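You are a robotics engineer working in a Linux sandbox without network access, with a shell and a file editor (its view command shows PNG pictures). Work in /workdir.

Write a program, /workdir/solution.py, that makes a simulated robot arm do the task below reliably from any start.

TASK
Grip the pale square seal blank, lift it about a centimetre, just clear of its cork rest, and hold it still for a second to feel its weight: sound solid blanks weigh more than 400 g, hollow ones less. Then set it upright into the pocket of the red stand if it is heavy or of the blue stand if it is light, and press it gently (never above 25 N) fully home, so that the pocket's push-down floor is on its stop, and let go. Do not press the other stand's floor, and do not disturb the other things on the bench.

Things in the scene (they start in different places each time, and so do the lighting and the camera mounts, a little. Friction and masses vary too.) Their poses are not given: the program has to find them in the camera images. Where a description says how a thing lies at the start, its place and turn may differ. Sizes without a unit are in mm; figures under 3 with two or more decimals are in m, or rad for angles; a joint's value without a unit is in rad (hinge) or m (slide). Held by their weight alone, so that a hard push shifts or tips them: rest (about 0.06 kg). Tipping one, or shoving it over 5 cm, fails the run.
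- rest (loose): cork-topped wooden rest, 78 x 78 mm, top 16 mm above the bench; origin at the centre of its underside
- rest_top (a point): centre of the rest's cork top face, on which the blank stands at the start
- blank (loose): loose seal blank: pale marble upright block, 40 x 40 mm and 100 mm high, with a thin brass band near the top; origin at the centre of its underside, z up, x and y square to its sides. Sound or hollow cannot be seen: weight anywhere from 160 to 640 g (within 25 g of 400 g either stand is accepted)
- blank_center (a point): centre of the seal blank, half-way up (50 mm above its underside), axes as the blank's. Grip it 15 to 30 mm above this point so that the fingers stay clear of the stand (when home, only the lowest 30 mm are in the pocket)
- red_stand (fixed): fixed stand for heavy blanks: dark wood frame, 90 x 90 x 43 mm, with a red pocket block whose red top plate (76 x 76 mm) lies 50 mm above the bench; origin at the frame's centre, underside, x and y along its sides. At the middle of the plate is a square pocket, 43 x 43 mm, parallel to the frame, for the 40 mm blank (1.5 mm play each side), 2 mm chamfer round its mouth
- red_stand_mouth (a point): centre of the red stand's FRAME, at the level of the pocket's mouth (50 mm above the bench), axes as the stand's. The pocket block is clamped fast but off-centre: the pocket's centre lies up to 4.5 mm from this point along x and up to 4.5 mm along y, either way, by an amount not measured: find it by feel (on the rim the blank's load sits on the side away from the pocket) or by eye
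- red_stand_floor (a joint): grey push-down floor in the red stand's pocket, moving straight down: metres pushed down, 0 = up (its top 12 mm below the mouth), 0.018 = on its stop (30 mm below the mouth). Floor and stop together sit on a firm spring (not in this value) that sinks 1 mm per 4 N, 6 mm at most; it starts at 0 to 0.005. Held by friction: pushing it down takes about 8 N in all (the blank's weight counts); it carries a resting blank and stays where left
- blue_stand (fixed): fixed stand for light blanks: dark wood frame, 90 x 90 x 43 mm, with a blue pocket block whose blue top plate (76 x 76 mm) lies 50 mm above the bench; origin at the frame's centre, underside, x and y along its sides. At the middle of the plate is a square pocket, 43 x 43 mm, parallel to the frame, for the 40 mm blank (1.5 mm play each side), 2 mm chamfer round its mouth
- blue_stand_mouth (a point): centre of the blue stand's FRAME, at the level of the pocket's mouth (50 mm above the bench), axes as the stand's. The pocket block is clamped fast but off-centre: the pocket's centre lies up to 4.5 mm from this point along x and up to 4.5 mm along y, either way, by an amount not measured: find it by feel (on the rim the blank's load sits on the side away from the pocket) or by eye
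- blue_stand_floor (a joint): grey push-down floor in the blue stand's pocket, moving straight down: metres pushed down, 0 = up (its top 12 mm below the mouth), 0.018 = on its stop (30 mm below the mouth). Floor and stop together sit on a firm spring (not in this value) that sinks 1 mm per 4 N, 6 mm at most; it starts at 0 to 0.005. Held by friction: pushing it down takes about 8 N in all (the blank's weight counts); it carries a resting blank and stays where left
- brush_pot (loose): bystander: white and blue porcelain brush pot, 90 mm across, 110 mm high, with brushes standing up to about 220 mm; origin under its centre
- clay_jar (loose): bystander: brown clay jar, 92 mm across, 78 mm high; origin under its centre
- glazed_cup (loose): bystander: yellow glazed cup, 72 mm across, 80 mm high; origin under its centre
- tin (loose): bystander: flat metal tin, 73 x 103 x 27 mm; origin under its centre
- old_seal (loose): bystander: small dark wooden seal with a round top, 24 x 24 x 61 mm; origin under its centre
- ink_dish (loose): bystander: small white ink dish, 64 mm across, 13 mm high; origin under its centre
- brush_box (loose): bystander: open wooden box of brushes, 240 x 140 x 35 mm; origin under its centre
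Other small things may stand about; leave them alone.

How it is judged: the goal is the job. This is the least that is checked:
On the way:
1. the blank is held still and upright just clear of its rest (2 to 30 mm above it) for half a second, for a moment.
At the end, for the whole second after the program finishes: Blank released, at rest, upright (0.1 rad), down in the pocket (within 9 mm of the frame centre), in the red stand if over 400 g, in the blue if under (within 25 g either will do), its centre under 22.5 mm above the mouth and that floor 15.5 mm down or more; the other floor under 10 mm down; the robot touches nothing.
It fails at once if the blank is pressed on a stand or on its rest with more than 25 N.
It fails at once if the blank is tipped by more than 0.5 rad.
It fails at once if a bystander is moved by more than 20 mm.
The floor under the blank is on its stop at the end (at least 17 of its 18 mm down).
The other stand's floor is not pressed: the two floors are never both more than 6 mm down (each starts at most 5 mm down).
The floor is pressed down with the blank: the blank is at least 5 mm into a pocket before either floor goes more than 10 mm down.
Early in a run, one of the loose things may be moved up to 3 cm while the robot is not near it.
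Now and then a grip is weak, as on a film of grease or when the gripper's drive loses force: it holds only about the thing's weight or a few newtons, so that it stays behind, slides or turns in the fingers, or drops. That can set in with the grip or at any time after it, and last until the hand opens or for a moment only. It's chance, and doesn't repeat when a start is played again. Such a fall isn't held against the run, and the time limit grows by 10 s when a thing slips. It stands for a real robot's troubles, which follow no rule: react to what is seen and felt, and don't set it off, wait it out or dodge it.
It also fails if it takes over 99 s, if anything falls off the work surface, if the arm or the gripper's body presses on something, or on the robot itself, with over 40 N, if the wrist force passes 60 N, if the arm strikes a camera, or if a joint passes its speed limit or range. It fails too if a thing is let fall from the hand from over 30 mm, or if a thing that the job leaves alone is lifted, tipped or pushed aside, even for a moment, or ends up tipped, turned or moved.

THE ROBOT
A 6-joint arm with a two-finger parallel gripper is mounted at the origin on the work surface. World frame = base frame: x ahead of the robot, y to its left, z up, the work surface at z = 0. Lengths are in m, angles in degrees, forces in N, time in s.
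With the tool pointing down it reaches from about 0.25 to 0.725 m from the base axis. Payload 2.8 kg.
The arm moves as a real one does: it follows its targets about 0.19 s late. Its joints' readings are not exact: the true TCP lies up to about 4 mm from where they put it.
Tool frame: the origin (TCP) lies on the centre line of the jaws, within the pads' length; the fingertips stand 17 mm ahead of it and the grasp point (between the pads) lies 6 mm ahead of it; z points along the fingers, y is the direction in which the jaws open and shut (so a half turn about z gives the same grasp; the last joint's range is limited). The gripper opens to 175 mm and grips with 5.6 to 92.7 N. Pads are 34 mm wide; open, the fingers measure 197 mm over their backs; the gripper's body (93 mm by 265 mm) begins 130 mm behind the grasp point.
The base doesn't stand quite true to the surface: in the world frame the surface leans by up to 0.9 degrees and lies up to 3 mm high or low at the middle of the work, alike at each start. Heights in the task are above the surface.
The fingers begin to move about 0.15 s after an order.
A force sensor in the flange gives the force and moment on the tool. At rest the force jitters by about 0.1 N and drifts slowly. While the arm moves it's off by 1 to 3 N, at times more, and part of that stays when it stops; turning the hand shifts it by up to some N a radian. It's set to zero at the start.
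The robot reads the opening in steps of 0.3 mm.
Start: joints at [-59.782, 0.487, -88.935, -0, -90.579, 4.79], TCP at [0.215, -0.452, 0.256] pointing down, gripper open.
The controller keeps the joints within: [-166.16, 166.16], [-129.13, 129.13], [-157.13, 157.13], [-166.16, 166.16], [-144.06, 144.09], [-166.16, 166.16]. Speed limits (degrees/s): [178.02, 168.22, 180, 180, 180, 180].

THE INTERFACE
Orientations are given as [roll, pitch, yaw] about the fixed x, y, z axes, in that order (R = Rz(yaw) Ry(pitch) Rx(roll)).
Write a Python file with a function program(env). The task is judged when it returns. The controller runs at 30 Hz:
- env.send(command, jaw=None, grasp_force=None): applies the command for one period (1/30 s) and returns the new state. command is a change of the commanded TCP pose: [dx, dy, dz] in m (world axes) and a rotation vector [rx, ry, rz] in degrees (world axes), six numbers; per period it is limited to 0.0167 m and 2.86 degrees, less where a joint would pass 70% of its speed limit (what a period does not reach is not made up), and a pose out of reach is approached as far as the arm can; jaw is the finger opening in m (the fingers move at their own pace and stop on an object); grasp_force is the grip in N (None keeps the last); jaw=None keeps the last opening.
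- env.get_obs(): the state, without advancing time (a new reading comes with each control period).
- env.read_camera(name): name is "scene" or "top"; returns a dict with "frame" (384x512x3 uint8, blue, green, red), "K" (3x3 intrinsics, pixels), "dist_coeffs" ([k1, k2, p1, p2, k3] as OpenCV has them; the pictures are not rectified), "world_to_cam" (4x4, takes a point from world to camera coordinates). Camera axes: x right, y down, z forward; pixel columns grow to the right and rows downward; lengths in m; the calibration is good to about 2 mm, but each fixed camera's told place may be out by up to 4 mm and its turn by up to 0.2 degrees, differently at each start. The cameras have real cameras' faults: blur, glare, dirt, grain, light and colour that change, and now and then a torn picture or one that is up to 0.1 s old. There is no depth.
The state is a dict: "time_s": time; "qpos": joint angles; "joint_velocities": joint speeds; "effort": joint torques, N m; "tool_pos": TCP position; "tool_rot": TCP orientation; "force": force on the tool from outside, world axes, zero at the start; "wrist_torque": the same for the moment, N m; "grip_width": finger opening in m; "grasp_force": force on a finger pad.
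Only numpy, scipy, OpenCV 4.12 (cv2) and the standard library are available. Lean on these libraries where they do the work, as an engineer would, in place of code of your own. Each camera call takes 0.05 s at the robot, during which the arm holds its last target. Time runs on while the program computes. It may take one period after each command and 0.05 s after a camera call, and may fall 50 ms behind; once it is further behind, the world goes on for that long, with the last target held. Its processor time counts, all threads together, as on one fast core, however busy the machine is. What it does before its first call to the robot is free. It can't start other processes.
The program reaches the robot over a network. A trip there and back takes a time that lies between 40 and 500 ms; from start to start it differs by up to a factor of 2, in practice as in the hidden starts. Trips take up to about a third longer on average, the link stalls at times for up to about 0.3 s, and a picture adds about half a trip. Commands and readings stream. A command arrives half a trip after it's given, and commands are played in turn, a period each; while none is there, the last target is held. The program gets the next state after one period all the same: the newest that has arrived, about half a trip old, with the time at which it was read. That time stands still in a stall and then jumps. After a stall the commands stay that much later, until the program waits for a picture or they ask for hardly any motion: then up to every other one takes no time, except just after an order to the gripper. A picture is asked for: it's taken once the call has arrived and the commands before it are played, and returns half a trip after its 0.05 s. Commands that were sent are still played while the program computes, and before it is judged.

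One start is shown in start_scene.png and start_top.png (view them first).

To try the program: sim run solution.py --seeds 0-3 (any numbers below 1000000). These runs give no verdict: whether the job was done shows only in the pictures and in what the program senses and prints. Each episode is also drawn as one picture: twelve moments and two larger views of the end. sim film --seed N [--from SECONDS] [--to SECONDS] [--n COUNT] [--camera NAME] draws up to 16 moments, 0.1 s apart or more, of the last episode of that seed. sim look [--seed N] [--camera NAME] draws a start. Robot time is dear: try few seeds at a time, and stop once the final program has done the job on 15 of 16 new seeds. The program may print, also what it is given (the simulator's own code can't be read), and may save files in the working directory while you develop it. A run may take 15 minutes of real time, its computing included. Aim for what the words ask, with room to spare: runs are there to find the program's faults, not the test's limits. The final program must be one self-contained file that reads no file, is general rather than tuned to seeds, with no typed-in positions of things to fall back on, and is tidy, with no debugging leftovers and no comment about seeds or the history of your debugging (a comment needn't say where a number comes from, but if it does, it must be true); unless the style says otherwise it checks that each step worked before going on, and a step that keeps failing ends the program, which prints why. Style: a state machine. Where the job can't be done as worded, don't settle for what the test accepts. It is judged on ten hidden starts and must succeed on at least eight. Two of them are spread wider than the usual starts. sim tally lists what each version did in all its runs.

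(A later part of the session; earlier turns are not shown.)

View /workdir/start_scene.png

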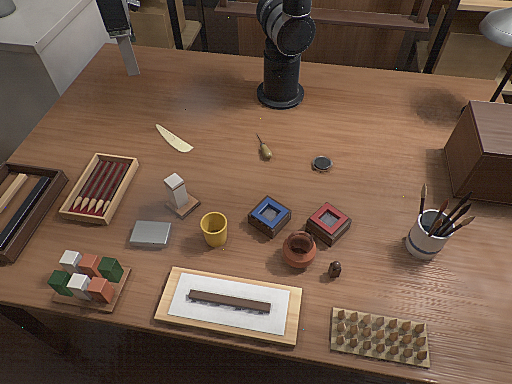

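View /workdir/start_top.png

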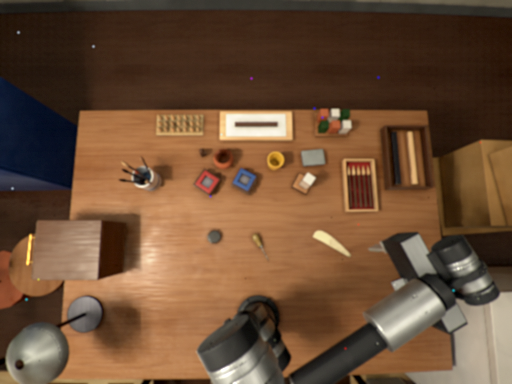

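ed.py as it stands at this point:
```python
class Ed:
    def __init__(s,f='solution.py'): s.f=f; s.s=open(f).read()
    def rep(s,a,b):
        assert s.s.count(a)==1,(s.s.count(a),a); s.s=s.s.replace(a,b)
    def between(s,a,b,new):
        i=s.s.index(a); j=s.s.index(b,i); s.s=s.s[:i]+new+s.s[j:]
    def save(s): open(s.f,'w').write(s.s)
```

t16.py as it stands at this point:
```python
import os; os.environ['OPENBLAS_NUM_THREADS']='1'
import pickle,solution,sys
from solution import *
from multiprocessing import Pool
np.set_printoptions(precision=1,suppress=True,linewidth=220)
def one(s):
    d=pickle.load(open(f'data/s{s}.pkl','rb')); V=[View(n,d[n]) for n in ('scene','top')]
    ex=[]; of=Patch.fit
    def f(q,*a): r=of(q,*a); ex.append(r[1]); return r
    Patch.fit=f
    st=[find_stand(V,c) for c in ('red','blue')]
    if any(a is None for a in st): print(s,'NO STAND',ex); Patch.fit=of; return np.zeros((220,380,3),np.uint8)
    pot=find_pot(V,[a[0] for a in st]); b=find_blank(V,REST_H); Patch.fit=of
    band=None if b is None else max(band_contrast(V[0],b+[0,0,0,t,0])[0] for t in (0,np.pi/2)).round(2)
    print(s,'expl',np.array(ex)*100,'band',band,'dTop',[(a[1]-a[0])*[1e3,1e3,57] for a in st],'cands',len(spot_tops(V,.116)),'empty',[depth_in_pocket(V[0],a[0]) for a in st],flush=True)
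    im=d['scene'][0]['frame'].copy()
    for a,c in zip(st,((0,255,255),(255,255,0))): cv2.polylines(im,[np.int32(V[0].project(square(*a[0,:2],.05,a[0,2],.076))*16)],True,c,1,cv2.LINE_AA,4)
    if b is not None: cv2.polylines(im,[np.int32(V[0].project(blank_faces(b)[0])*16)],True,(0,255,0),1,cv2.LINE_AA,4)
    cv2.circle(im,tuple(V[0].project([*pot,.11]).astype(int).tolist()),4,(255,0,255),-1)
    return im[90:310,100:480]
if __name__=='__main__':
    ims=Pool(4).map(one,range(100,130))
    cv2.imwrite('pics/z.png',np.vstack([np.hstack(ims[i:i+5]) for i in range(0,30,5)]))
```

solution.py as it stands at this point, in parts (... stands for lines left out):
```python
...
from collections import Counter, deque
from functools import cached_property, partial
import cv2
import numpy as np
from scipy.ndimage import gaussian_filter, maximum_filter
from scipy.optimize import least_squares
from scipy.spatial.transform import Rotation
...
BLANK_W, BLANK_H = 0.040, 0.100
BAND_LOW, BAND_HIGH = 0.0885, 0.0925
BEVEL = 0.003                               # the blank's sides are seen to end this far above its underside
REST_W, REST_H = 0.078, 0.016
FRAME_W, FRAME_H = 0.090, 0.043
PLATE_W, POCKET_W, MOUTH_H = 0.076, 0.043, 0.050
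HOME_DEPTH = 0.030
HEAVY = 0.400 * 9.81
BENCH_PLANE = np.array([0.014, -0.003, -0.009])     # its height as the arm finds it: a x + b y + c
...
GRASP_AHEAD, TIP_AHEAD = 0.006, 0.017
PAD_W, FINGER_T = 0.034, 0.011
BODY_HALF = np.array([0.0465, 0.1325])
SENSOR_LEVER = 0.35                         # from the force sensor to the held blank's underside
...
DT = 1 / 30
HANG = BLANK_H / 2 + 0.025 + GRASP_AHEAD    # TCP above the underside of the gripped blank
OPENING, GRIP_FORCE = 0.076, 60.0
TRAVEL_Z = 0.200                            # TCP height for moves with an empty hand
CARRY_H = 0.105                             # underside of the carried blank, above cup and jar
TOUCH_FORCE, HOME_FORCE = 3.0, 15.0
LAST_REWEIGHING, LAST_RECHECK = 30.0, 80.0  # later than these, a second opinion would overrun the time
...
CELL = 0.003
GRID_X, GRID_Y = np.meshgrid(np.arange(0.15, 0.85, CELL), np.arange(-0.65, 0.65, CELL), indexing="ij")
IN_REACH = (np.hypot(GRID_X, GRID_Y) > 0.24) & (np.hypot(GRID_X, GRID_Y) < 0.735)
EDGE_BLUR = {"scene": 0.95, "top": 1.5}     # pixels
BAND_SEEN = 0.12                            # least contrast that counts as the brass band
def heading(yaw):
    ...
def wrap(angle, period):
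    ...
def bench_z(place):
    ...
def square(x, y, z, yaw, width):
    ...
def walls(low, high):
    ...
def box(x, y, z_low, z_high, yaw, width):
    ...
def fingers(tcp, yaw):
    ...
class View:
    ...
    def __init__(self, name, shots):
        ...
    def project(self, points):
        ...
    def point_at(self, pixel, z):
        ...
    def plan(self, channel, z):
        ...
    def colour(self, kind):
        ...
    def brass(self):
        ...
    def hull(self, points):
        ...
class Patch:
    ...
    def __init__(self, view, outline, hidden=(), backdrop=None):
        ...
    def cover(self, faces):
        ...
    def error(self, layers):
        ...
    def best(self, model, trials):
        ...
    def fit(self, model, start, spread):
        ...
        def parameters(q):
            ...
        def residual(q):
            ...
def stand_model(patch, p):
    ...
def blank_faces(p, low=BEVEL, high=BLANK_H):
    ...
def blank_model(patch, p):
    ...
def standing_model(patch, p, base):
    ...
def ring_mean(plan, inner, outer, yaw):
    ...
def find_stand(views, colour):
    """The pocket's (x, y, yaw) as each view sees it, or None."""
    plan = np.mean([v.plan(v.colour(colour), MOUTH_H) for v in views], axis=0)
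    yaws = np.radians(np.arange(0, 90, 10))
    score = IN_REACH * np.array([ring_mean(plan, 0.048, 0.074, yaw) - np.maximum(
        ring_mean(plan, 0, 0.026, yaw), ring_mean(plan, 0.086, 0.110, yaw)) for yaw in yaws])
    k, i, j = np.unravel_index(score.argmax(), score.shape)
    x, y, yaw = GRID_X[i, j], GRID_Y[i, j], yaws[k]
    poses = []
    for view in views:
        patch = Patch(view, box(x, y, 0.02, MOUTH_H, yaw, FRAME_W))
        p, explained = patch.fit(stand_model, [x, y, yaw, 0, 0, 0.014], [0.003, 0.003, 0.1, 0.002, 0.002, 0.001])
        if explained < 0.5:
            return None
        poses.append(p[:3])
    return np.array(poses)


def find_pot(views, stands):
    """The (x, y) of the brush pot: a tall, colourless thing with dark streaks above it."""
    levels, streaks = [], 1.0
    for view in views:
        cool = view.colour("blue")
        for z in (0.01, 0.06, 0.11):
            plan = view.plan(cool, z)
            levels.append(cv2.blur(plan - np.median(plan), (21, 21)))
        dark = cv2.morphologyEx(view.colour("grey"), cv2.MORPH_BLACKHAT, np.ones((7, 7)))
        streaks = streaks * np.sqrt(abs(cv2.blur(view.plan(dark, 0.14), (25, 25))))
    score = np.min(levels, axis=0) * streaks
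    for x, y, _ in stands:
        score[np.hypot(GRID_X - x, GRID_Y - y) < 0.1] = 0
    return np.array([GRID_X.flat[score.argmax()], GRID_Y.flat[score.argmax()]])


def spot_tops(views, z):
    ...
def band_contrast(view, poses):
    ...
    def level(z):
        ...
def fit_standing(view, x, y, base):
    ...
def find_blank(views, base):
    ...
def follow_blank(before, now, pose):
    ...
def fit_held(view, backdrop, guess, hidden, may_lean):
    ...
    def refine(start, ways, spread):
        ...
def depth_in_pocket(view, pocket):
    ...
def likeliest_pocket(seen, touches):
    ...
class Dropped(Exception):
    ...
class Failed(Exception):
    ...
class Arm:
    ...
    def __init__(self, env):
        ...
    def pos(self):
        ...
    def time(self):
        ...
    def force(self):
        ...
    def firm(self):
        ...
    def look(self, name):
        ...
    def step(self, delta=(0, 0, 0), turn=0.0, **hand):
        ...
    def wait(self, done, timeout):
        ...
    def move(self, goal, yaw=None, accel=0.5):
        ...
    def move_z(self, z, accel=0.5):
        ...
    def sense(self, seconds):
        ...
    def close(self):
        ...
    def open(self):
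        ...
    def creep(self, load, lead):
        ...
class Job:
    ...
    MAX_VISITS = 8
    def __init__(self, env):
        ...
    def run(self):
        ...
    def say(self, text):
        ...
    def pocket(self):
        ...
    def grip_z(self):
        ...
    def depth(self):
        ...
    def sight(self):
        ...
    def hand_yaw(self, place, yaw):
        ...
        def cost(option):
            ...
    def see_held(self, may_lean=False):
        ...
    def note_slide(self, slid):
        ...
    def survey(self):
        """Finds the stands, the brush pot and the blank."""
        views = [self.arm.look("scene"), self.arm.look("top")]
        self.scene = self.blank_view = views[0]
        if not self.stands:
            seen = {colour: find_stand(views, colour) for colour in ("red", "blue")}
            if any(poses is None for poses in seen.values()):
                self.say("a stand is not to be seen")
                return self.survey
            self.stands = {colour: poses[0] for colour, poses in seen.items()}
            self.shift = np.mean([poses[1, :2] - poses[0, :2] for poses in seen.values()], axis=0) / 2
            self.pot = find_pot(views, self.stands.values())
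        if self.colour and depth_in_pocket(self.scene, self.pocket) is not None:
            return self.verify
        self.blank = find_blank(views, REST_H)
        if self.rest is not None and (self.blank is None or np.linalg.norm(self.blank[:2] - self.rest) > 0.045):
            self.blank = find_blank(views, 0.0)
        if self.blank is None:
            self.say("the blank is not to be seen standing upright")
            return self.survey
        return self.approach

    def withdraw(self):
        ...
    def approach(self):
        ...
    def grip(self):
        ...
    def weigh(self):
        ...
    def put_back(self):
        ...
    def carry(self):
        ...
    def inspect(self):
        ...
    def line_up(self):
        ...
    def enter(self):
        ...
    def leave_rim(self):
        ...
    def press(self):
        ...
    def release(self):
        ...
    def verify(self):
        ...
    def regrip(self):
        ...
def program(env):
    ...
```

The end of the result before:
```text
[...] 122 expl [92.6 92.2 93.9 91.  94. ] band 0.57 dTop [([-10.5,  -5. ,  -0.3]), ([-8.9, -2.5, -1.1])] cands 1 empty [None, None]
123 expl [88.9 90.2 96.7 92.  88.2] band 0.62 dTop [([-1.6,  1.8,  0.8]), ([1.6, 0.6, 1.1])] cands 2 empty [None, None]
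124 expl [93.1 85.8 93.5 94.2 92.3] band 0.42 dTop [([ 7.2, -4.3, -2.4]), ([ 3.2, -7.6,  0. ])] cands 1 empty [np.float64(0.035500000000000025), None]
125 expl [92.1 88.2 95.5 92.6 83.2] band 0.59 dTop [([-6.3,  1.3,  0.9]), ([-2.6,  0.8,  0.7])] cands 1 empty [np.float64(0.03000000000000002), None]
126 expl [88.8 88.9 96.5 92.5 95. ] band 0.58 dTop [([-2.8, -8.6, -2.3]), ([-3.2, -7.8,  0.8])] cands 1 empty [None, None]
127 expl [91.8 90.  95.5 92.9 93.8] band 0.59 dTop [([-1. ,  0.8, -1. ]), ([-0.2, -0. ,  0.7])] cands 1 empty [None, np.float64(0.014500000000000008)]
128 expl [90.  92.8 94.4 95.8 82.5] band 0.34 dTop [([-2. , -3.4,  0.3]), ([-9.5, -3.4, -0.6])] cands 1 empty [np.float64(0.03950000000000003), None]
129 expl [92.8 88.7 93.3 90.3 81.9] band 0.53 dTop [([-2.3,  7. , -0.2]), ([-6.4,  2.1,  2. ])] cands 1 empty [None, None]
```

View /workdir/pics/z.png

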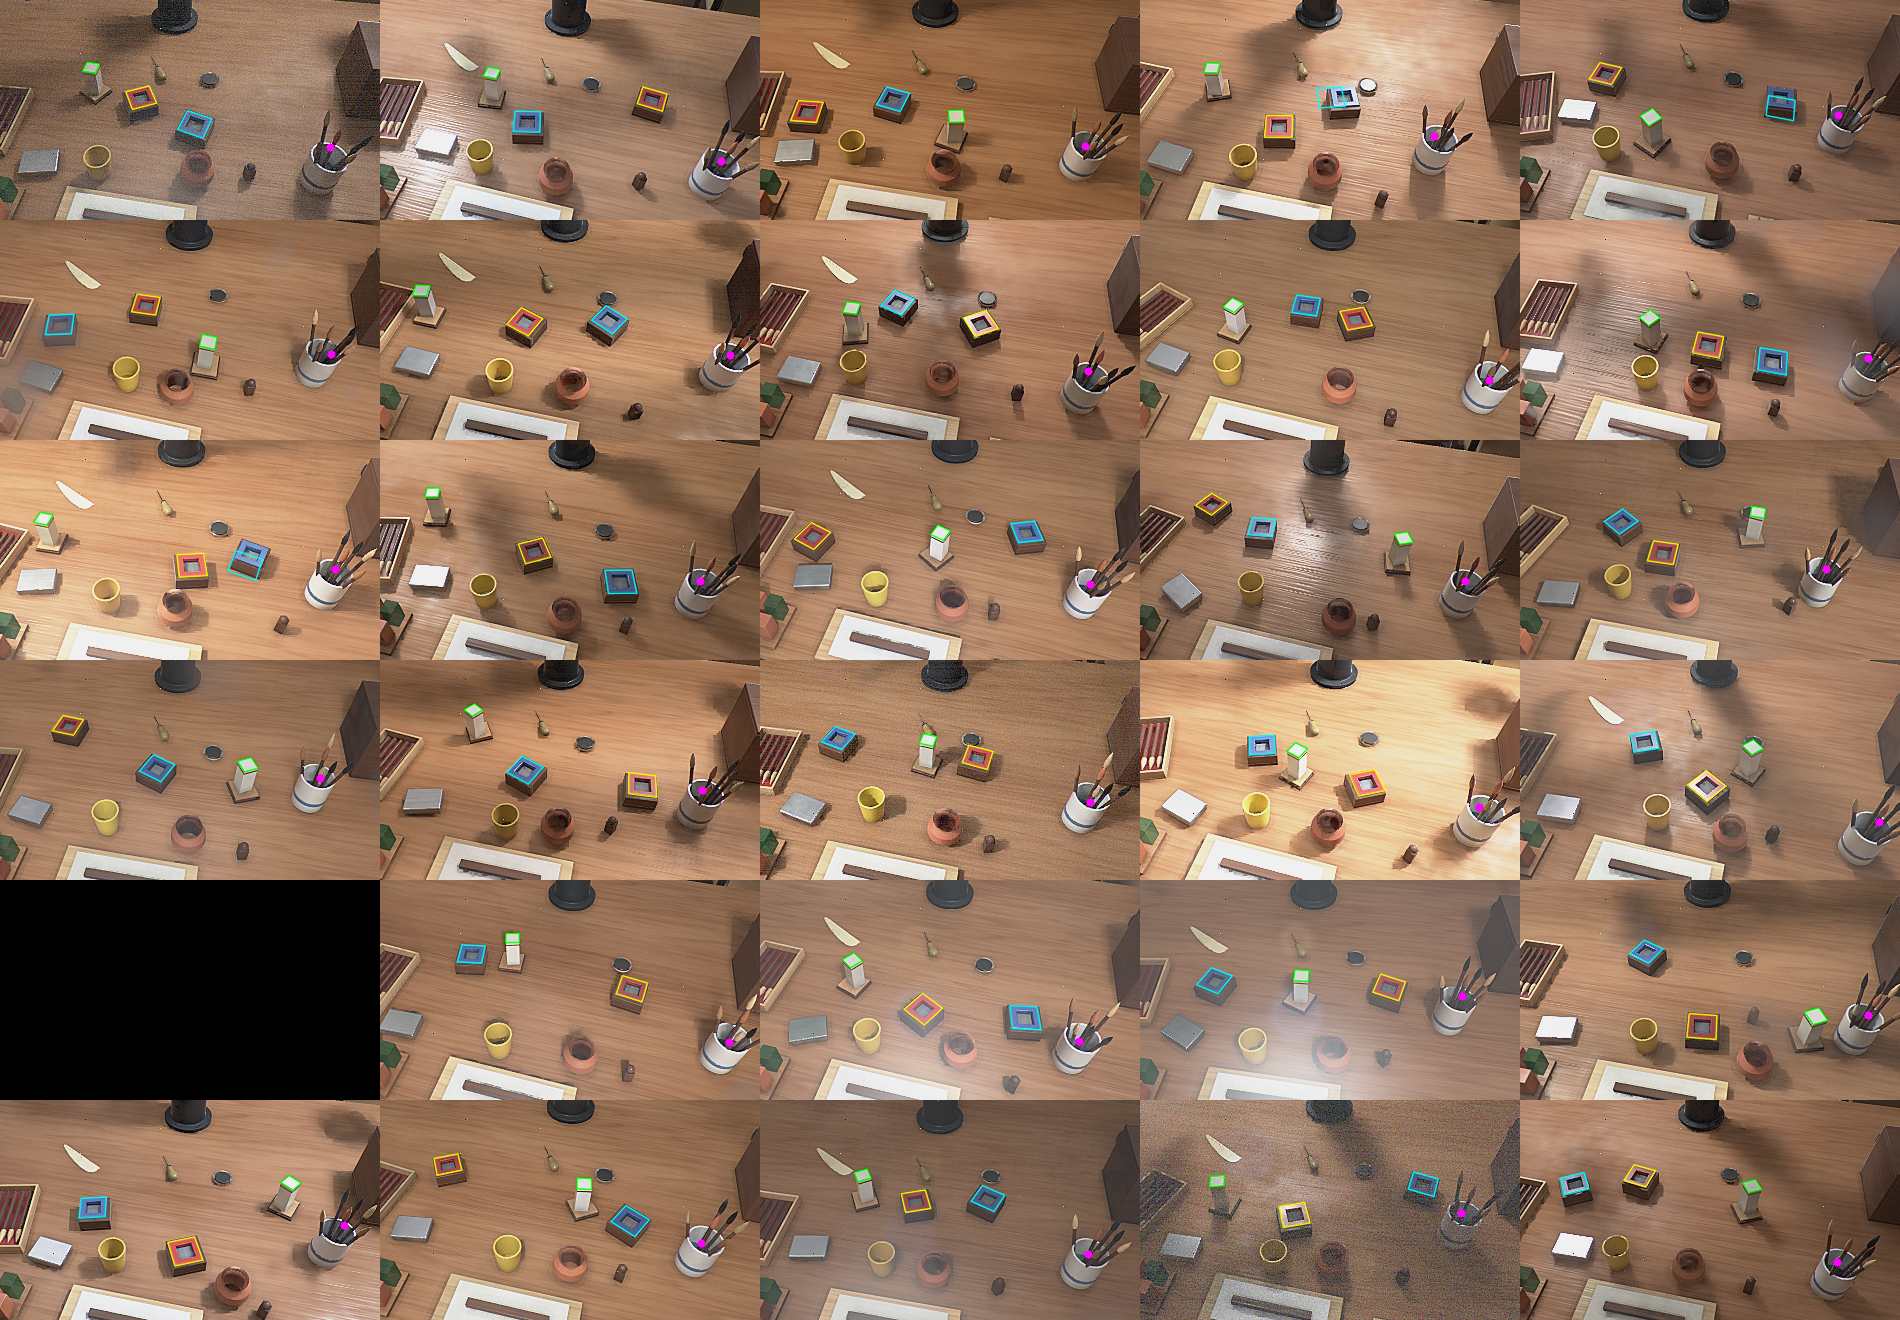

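```bash
cd /workdir; python3 - <<'E'
from ed import Ed
e=Ed()
e.between("    score = IN_REACH * np.array([ring_mean","def find_pot",'''    score = IN_REACH * np.array([ring_mean(plan, 0.048, 0.074, yaw) - 0.3 * ring_mean(plan, 0, 0.026, yaw)
                                 - 0.7 * ring_mean(plan, 0.086, 0.110, yaw) for yaw in yaws])
    k, i, j = np.unravel_index(score.argmax(), score.shape)
    p = np.array([GRID_X[i, j], GRID_Y[i, j], yaws[k], 0, 0, 0.0145])
    steps, poses = np.arange(-0.009, 0.01, 0.003), []
    for view in views:
        patch = Patch(view, box(p[0], p[1], 0.02, MOUTH_H, p[2], FRAME_W + 0.006))
        p = patch.best(stand_model, [p + [dx, dy, 0, 0, 0, 0] for dx in steps for dy in steps])
        p, explained = patch.fit(stand_model, p, [0.003, 0.003, 0.1, 0.001, 0.001, 0.0005])
        if explained < 0.6:
            return None
        poses.append(p[:3])
    print('   ',colour,np.round((poses[0]-[GRID_X[i, j], GRID_Y[i, j], yaws[k]])*[1e3,1e3,57]),score.max().round(2),(score.max(0)*(np.hypot(GRID_X-GRID_X[i,j],GRID_Y-GRID_Y[i,j])>.08)).max().round(2),end='')
    return np.array(poses)


''')
e.rep('''        if self.colour and depth_in_pocket(self.scene, self.pocket) is not None:
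            return self.verify
''','''        if self.colour:
            tops = spot_tops(views, MOUTH_H - 0.02 + BLANK_H)
            if any(np.linalg.norm(tops - self.pocket[:2], axis=1) < 0.025):
                return self.verify
''')
e.save()
E
sed -i "s/,'empty',\[depth_in_pocket(V\[0\],a\[0\]) for a in st\]//; s/range(100,130))/list(range(100,130))+list(range(12)))/" t16.py; python3 t16.py | sed 's/array//g'
```

View /workdir/pics/z.png

```text
    red [1. 5. 0.] 0.44 0.12    blue [2. 8. 1.] 0.68 0.16109 expl [92.  89.1 93.1 95.2 90.2] band 0.5 dTop [([-4.3, -8.8,  0.3]), ([ -5.1, -10.1,   0.6])] cands 1
    red [ 1. -0. -1.] 0.74 0.24    blue [0. 3. 0.] 0.87 0.21106 expl [92.7 83.2 85.3 91.4 84.7] band 0.6 dTop [([-2.7, -1. , -0.4]), ([-3.7, -4.1,  1.5])] cands 1
    red [ 1. -6.  1.] 0.49 0.2    blue [ 3. -8. -4.] 0.53 0.19103 expl [93.  80.8 83.8 92.9 89.9] band 0.57 dTop [([-2.7,  8.5, -0.5]), ([-4.8, 10.7, -1.1])] cands 1
    red [ 1.  4. -2.] 0.63 0.12    blue [ 3.  6. -5.] 0.66 0.19100 expl [93.  89.5 91.3 92.4 87.4] band 0.5 dTop [([-1.8, -8.8,  0.6]), ([-3.3, -7.1,  0.3])] cands 1
    red [7. 0. 4.] 0.41 0.11    blue [ 4.  2. -6.] 0.48 0.15110 expl [90.2 76.  92.9 94.9 71.4] band 0.59 dTop [([-16.2,  -1.5,   0.7]), ([-19.1,  -0.7,  -0.1])] cands 1
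    red [ 4. -0.  4.] 0.49 0.13    blue [8. 2. 3.] 0.75 0.19104 expl [93.6 92.6 95.8 94.9 87.4] band 0.49 dTop [([-8.5, -0.3,  0.7]), ([-12.5,   0.5,  -0.1])] cands 1
    red [8. 3. 4.] 0.35 0.16    blue [3. 2. 1.] 0.61 0.12107 expl [89.4 86.8 92.5 92.6 87.3] band 0.51 dTop [([-7.7, -3. ,  0.6]), ([-8.1, -6.1, -0.2])] cands 1
    red [3. 3. 1.] 0.6 0.12    blue [ 2. -1.  3.] 0.74 0.17101 expl [93.9 84.6 93.5 95.2 88. ] band 0.62 dTop [([-8.8, -0.5,  0.1]), ([-4.3, -1. ,  0.6])] cands 1
    red [-6. -3.  2.] 0.53 0.14    blue [-5. -9. -4.] 0.55 0.17105 expl [95.5 91.4 91.7 89.2 87.3] band 0.5 dTop [([2.7, 7.2, 0.7]), ([ 7.6, 11.1, -1.2])] cands 1
    red [3. 4. 2.] 0.62 0.15    blue [ 1.  6. -5.] 1.06 0.24111 expl [93.1 77.1 95.2 92.2 77.8] band 0.66 dTop [([-1.8, -5.5, -0.5]), ([-2.1, -6.6,  0.3])] cands 1
    red [-0.  1. -3.] 0.6 0.16    blue [-0.  2.  3.] 0.8 0.19108 expl [90.5 93.8 96.2 90.7 95.5] band 0.49 dTop [([-2.6, -3.8, -0.4]), ([-0.7, -3.9,  1.2])] cands 1
    red [-2. -2.  5.] 0.44 0.15    blue [ 1. -1. -0.] 0.86 0.15102 expl [87.6 91.9 91.  91.4 83.1] band 0.64 dTop [([ 2.9,  1.4, -1.6]), ([1.3, 1.3, 0.1])] cands 2
    red [ 1. -5.  4.] 0.69 0.13    blue [ 5. -3.  2.] 0.91 0.18112 expl [90.5 60.5 96.1 95.  95.6] band 0.47 dTop [([-4. ,  6.5,  0.2]), ([-9. ,  4.4, -1. ])] cands 2
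    red [ 1. -3.  3.] 0.44 0.12    blue [ 2.  0. -2.] 0.61 0.17115 expl [96.5 91.2 96.6 93.9 95.8] band 0.52 dTop [([-11.4,   4.6,  -1.9]), ([-9.3,  4.2,  0.9])] cands 1
    red [ 0. -3. -1.] 0.44 0.14    blue [ 0. -3.  0.] 0.72 0.13118 expl [94.9 84.5 91.2 89.3 82.4] band 0.58 dTop [([-2.4, -1. , -1.4]), ([-3. , -0.2,  0.3])] cands 1
    red [4. 5. 2.] 0.42 0.15    blue [4. 3. 1.] 0.78 0.14121 expl [66.3 88.3 94.9 93.5 95.8] band 0.45 dTop [([-14.1,  -9.8,   3.9]), ([-8.6, -9.8, -0.9])] cands 1
    red [-1. -7. -3.] 0.34 0.12    blue [-2. -6. -4.] 0.52 0.11119 expl [92.9 91.1 94.5 95.  90.5] band 0.45 dTop [([1.1, 8.5, 1.1]), ([-1.2,  7.6, -0.4])] cands 1
    red [-2.  3.  3.] 0.23 0.11    blue [-0. -2. -2.] 0.65 0.17116 expl [94.2 89.5 94.7 92.7 87.8] band 0.48 dTop [([-4.1, -6.2,  0.9]), ([-5.3, -0.1, -0.2])] cands 1
    red [6. 1. 1.] 0.41 0.12    blue [3. 2. 0.] 0.53 0.15122 expl [92.1 88.9 93.1 88.7 94. ] band 0.57 dTop [([-11.6,  -5.2,  -0.5]), ([-10. ,  -3.9,  -1.8])] cands 1
    red [-2. -1. -3.] 0.51 0.14    blue [-3. -1. -2.] 0.66 0.15113 expl [91.2 81.1 94.2 94.7 90.3] band 0.53 dTop [([ 1.6, -1.8, -0.2]), ([ 2.8, -0.2, -0.6])] cands 1
    red [3. 2. 2.] 0.59 0.14    blue [-1. -0. -2.] 0.55 0.19120 expl [95.6 86.  88.4 95.  80.1] band 0.6 dTop [([-3.7, -2.4,  0.3]), ([-1. , -4. ,  1.1])] cands 2
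    red [ 0. -1.  4.] 0.54 0.13    blue [-2. -2.  2.] 0.55 0.16123 expl [87.5 88.9 96.7 90.9 88.2] band 0.62 dTop [([-2.2,  1.6,  1. ]), ([0.4, 1.3, 1.3])] cands 2
    red [ 0. -1.  3.] 0.66 0.2    blue [ 1. -2. -4.] 0.95 0.22117 expl [69.6 89.3 92.3 90.3 86.7] band 0.54 dTop [([-3.4,  3.9, -1. ]), ([-6.6,  5. , -0.7])] cands 1
    red [3. 6. 1.] 0.54 0.17    blue [ 2.  4. -3.] 0.94 0.18114 expl [88.1 91.6 95.1 93.2 87.6] band 0.46 dTop [([ -5.9, -10. ,   0.9]), ([ -5.3, -11.1,   0.5])] cands 2
    red [-0. -1.  2.] 0.56 0.11    blue [-1. -0. -2.] 0.81 0.18127 expl [91.  87.5 95.  91.2 93.8] band 0.59 dTop [([-0.3,  0.3, -0.5]), ([-0.6,  0.2,  0.5])] cands 1
    red [-2.  1. -4.] 0.47 0.08    blue [-2.  2. -3.] 0.73 0.16124 expl [92.4 84.3 91.7 93.2 92.3] band 0.42 dTop [([ 7.9, -4.1, -2.1]), ([ 3.1, -7. ,  0. ])] cands 1
    red [-2.  0. -5.] 0.44 0.14    blue [-3. -0. -4.] 0.74 0.220 expl [91.7 86.4 87.  90.1 91.2] band 0.41 dTop [([5.5, 0.8, 0.4]), ([ 4.8,  1.2, -1.4])] cands 1
    red [-0. -1. -3.] 0.67 0.17    blue [2. 0. 1.] 0.89 0.183 expl [78.1 65.6 88.1 76.8 88.5] band 0.54 dTop [([-1.3, -4.8,  0. ]), ([-5. , -3.7, -1.1])] cands 1
    red [2. 1. 4.] 0.37 0.13    blue [ 6.  4. -0.] 0.74 0.25128 expl [89.9 92.1 94.2 94.8 82.5] band 0.34 dTop [([-1.9, -3.4,  0.4]), ([-9.6, -3.3, -0.5])] cands 1
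    red [ 2. -1. -5.] 0.61 0.13    blue [ 0. -2. -4.] 0.75 0.21125 expl [90.8 81.5 94.8 90.6 83.2] band 0.59 dTop [([-5.8,  1. ,  0.8]), ([-2.8,  0.2,  0.7])] cands 1
    red [ 5. -2.  4.] 0.47 0.16    blue [ 2. -2.  3.] 0.77 0.171 expl [88.7 74.6 95.9 91.6 84.4] band 0.55 dTop [([-8. ,  3.3, -0.1]), ([-7.2,  3.9,  0.5])] cands 1
    red [ 1.  1. -2.] 0.58 0.16    blue [ 1. -1. -1.] 0.62 0.174 expl [92.6 84.8 94.3 87.5 91.3] band 0.38 dTop [([-0.7, -0.8, -0.2]), ([-1.7, -1.5, -0.8])] cands 2
    red [ 5. -4.  1.] 0.4 0.1    blue [ 3. -4.  1.] 0.63 0.2129 expl [93.6 84.2 93.2 87.8 81.9] band 0.53 dTop [([-7.4,  6.7,  0.7]), ([-6.4,  2.8,  1.8])] cands 1
    red [1. 3. 0.] 0.56 0.14    blue [1. 3. 2.] 0.76 0.17126 expl [88.2 86.5 96.5 93.5 95. ] band 0.58 dTop [([-4.6, -9. , -1.9]), ([-4.3, -8. ,  2. ])] cands 1
    red [ 1.  2. -1.] 0.67 0.15    blue [ 0.  1. -4.] 0.95 0.182 expl [93.5 92.4 88.8 84.6 90.2] band 0.57 dTop [([-4.5, -5.7,  1.1]), ([-1.1, -8.1,  0.8])] cands 1
    red [ 1. -2. -1.] 0.57 0.14    blue [ 1. -1.  2.] 0.83 0.185 expl [86.9 80.9 95.5 94.9 91.4] band 0.39 dTop [([-4.2, -0.1, -0.9]), ([-4.3,  0.4,  0.2])] cands 1
    red [ 6.  1. -2.] 0.43 0.15    blue [3. 1. 4.] 0.72 0.166 expl [88.8 84.2 92.7 89.2 90.1] band 0.42 dTop [([-7.6, -2.6, -0.2]), ([-7.5, -1.3,  0. ])] cands 1
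    red [-0.  1. -1.] 0.46 0.17    blue [1. 0. 1.] 0.8 0.149 expl [87.9 89.9 92.2 91.8 88.3] band 0.57 dTop [([ 0. , -5.6, -0.7]), ([ 0. , -4. , -0.3])] cands 1
    red [2. 3. 2.] 0.54 0.12    blue [2. 2. 5.] 0.8 0.187 expl [95.6 95.7 96.1 92.4 96.3] band 0.47 dTop [([-7.1, -3.7, -0.3]), ([-3.5, -3.5,  0.7])] cands 1
    red [3. 6. 3.] 0.45 0.15    blue [ 1.  2. -1.] 0.85 0.1710 expl [89.7 87.  83.2 92.  89.5] band 0.53 dTop [([-4.8, -5.8, -2.4]), ([-4.8, -4.7, -0.2])] cands 1
    red [5. 0. 1.] 0.43 0.17    blue [4. 3. 3.] 0.86 0.198 expl [94.  74.1 95.3 93.9 85. ] band 0.61 dTop [([-7.3, -1.7, -1. ]), ([-8.8, -0. , -0.9])] cands 1
    red [ 2. -1.  4.] 0.37 0.09    blue [ 2. -2.  1.] 0.56 0.1311 expl [94.3 81.5 96.2 91.2 74.5] band 0.5 dTop [([-4.3,  1.5,  2.6]), ([-5.4,  1.7,  0.3])] cands 1
```

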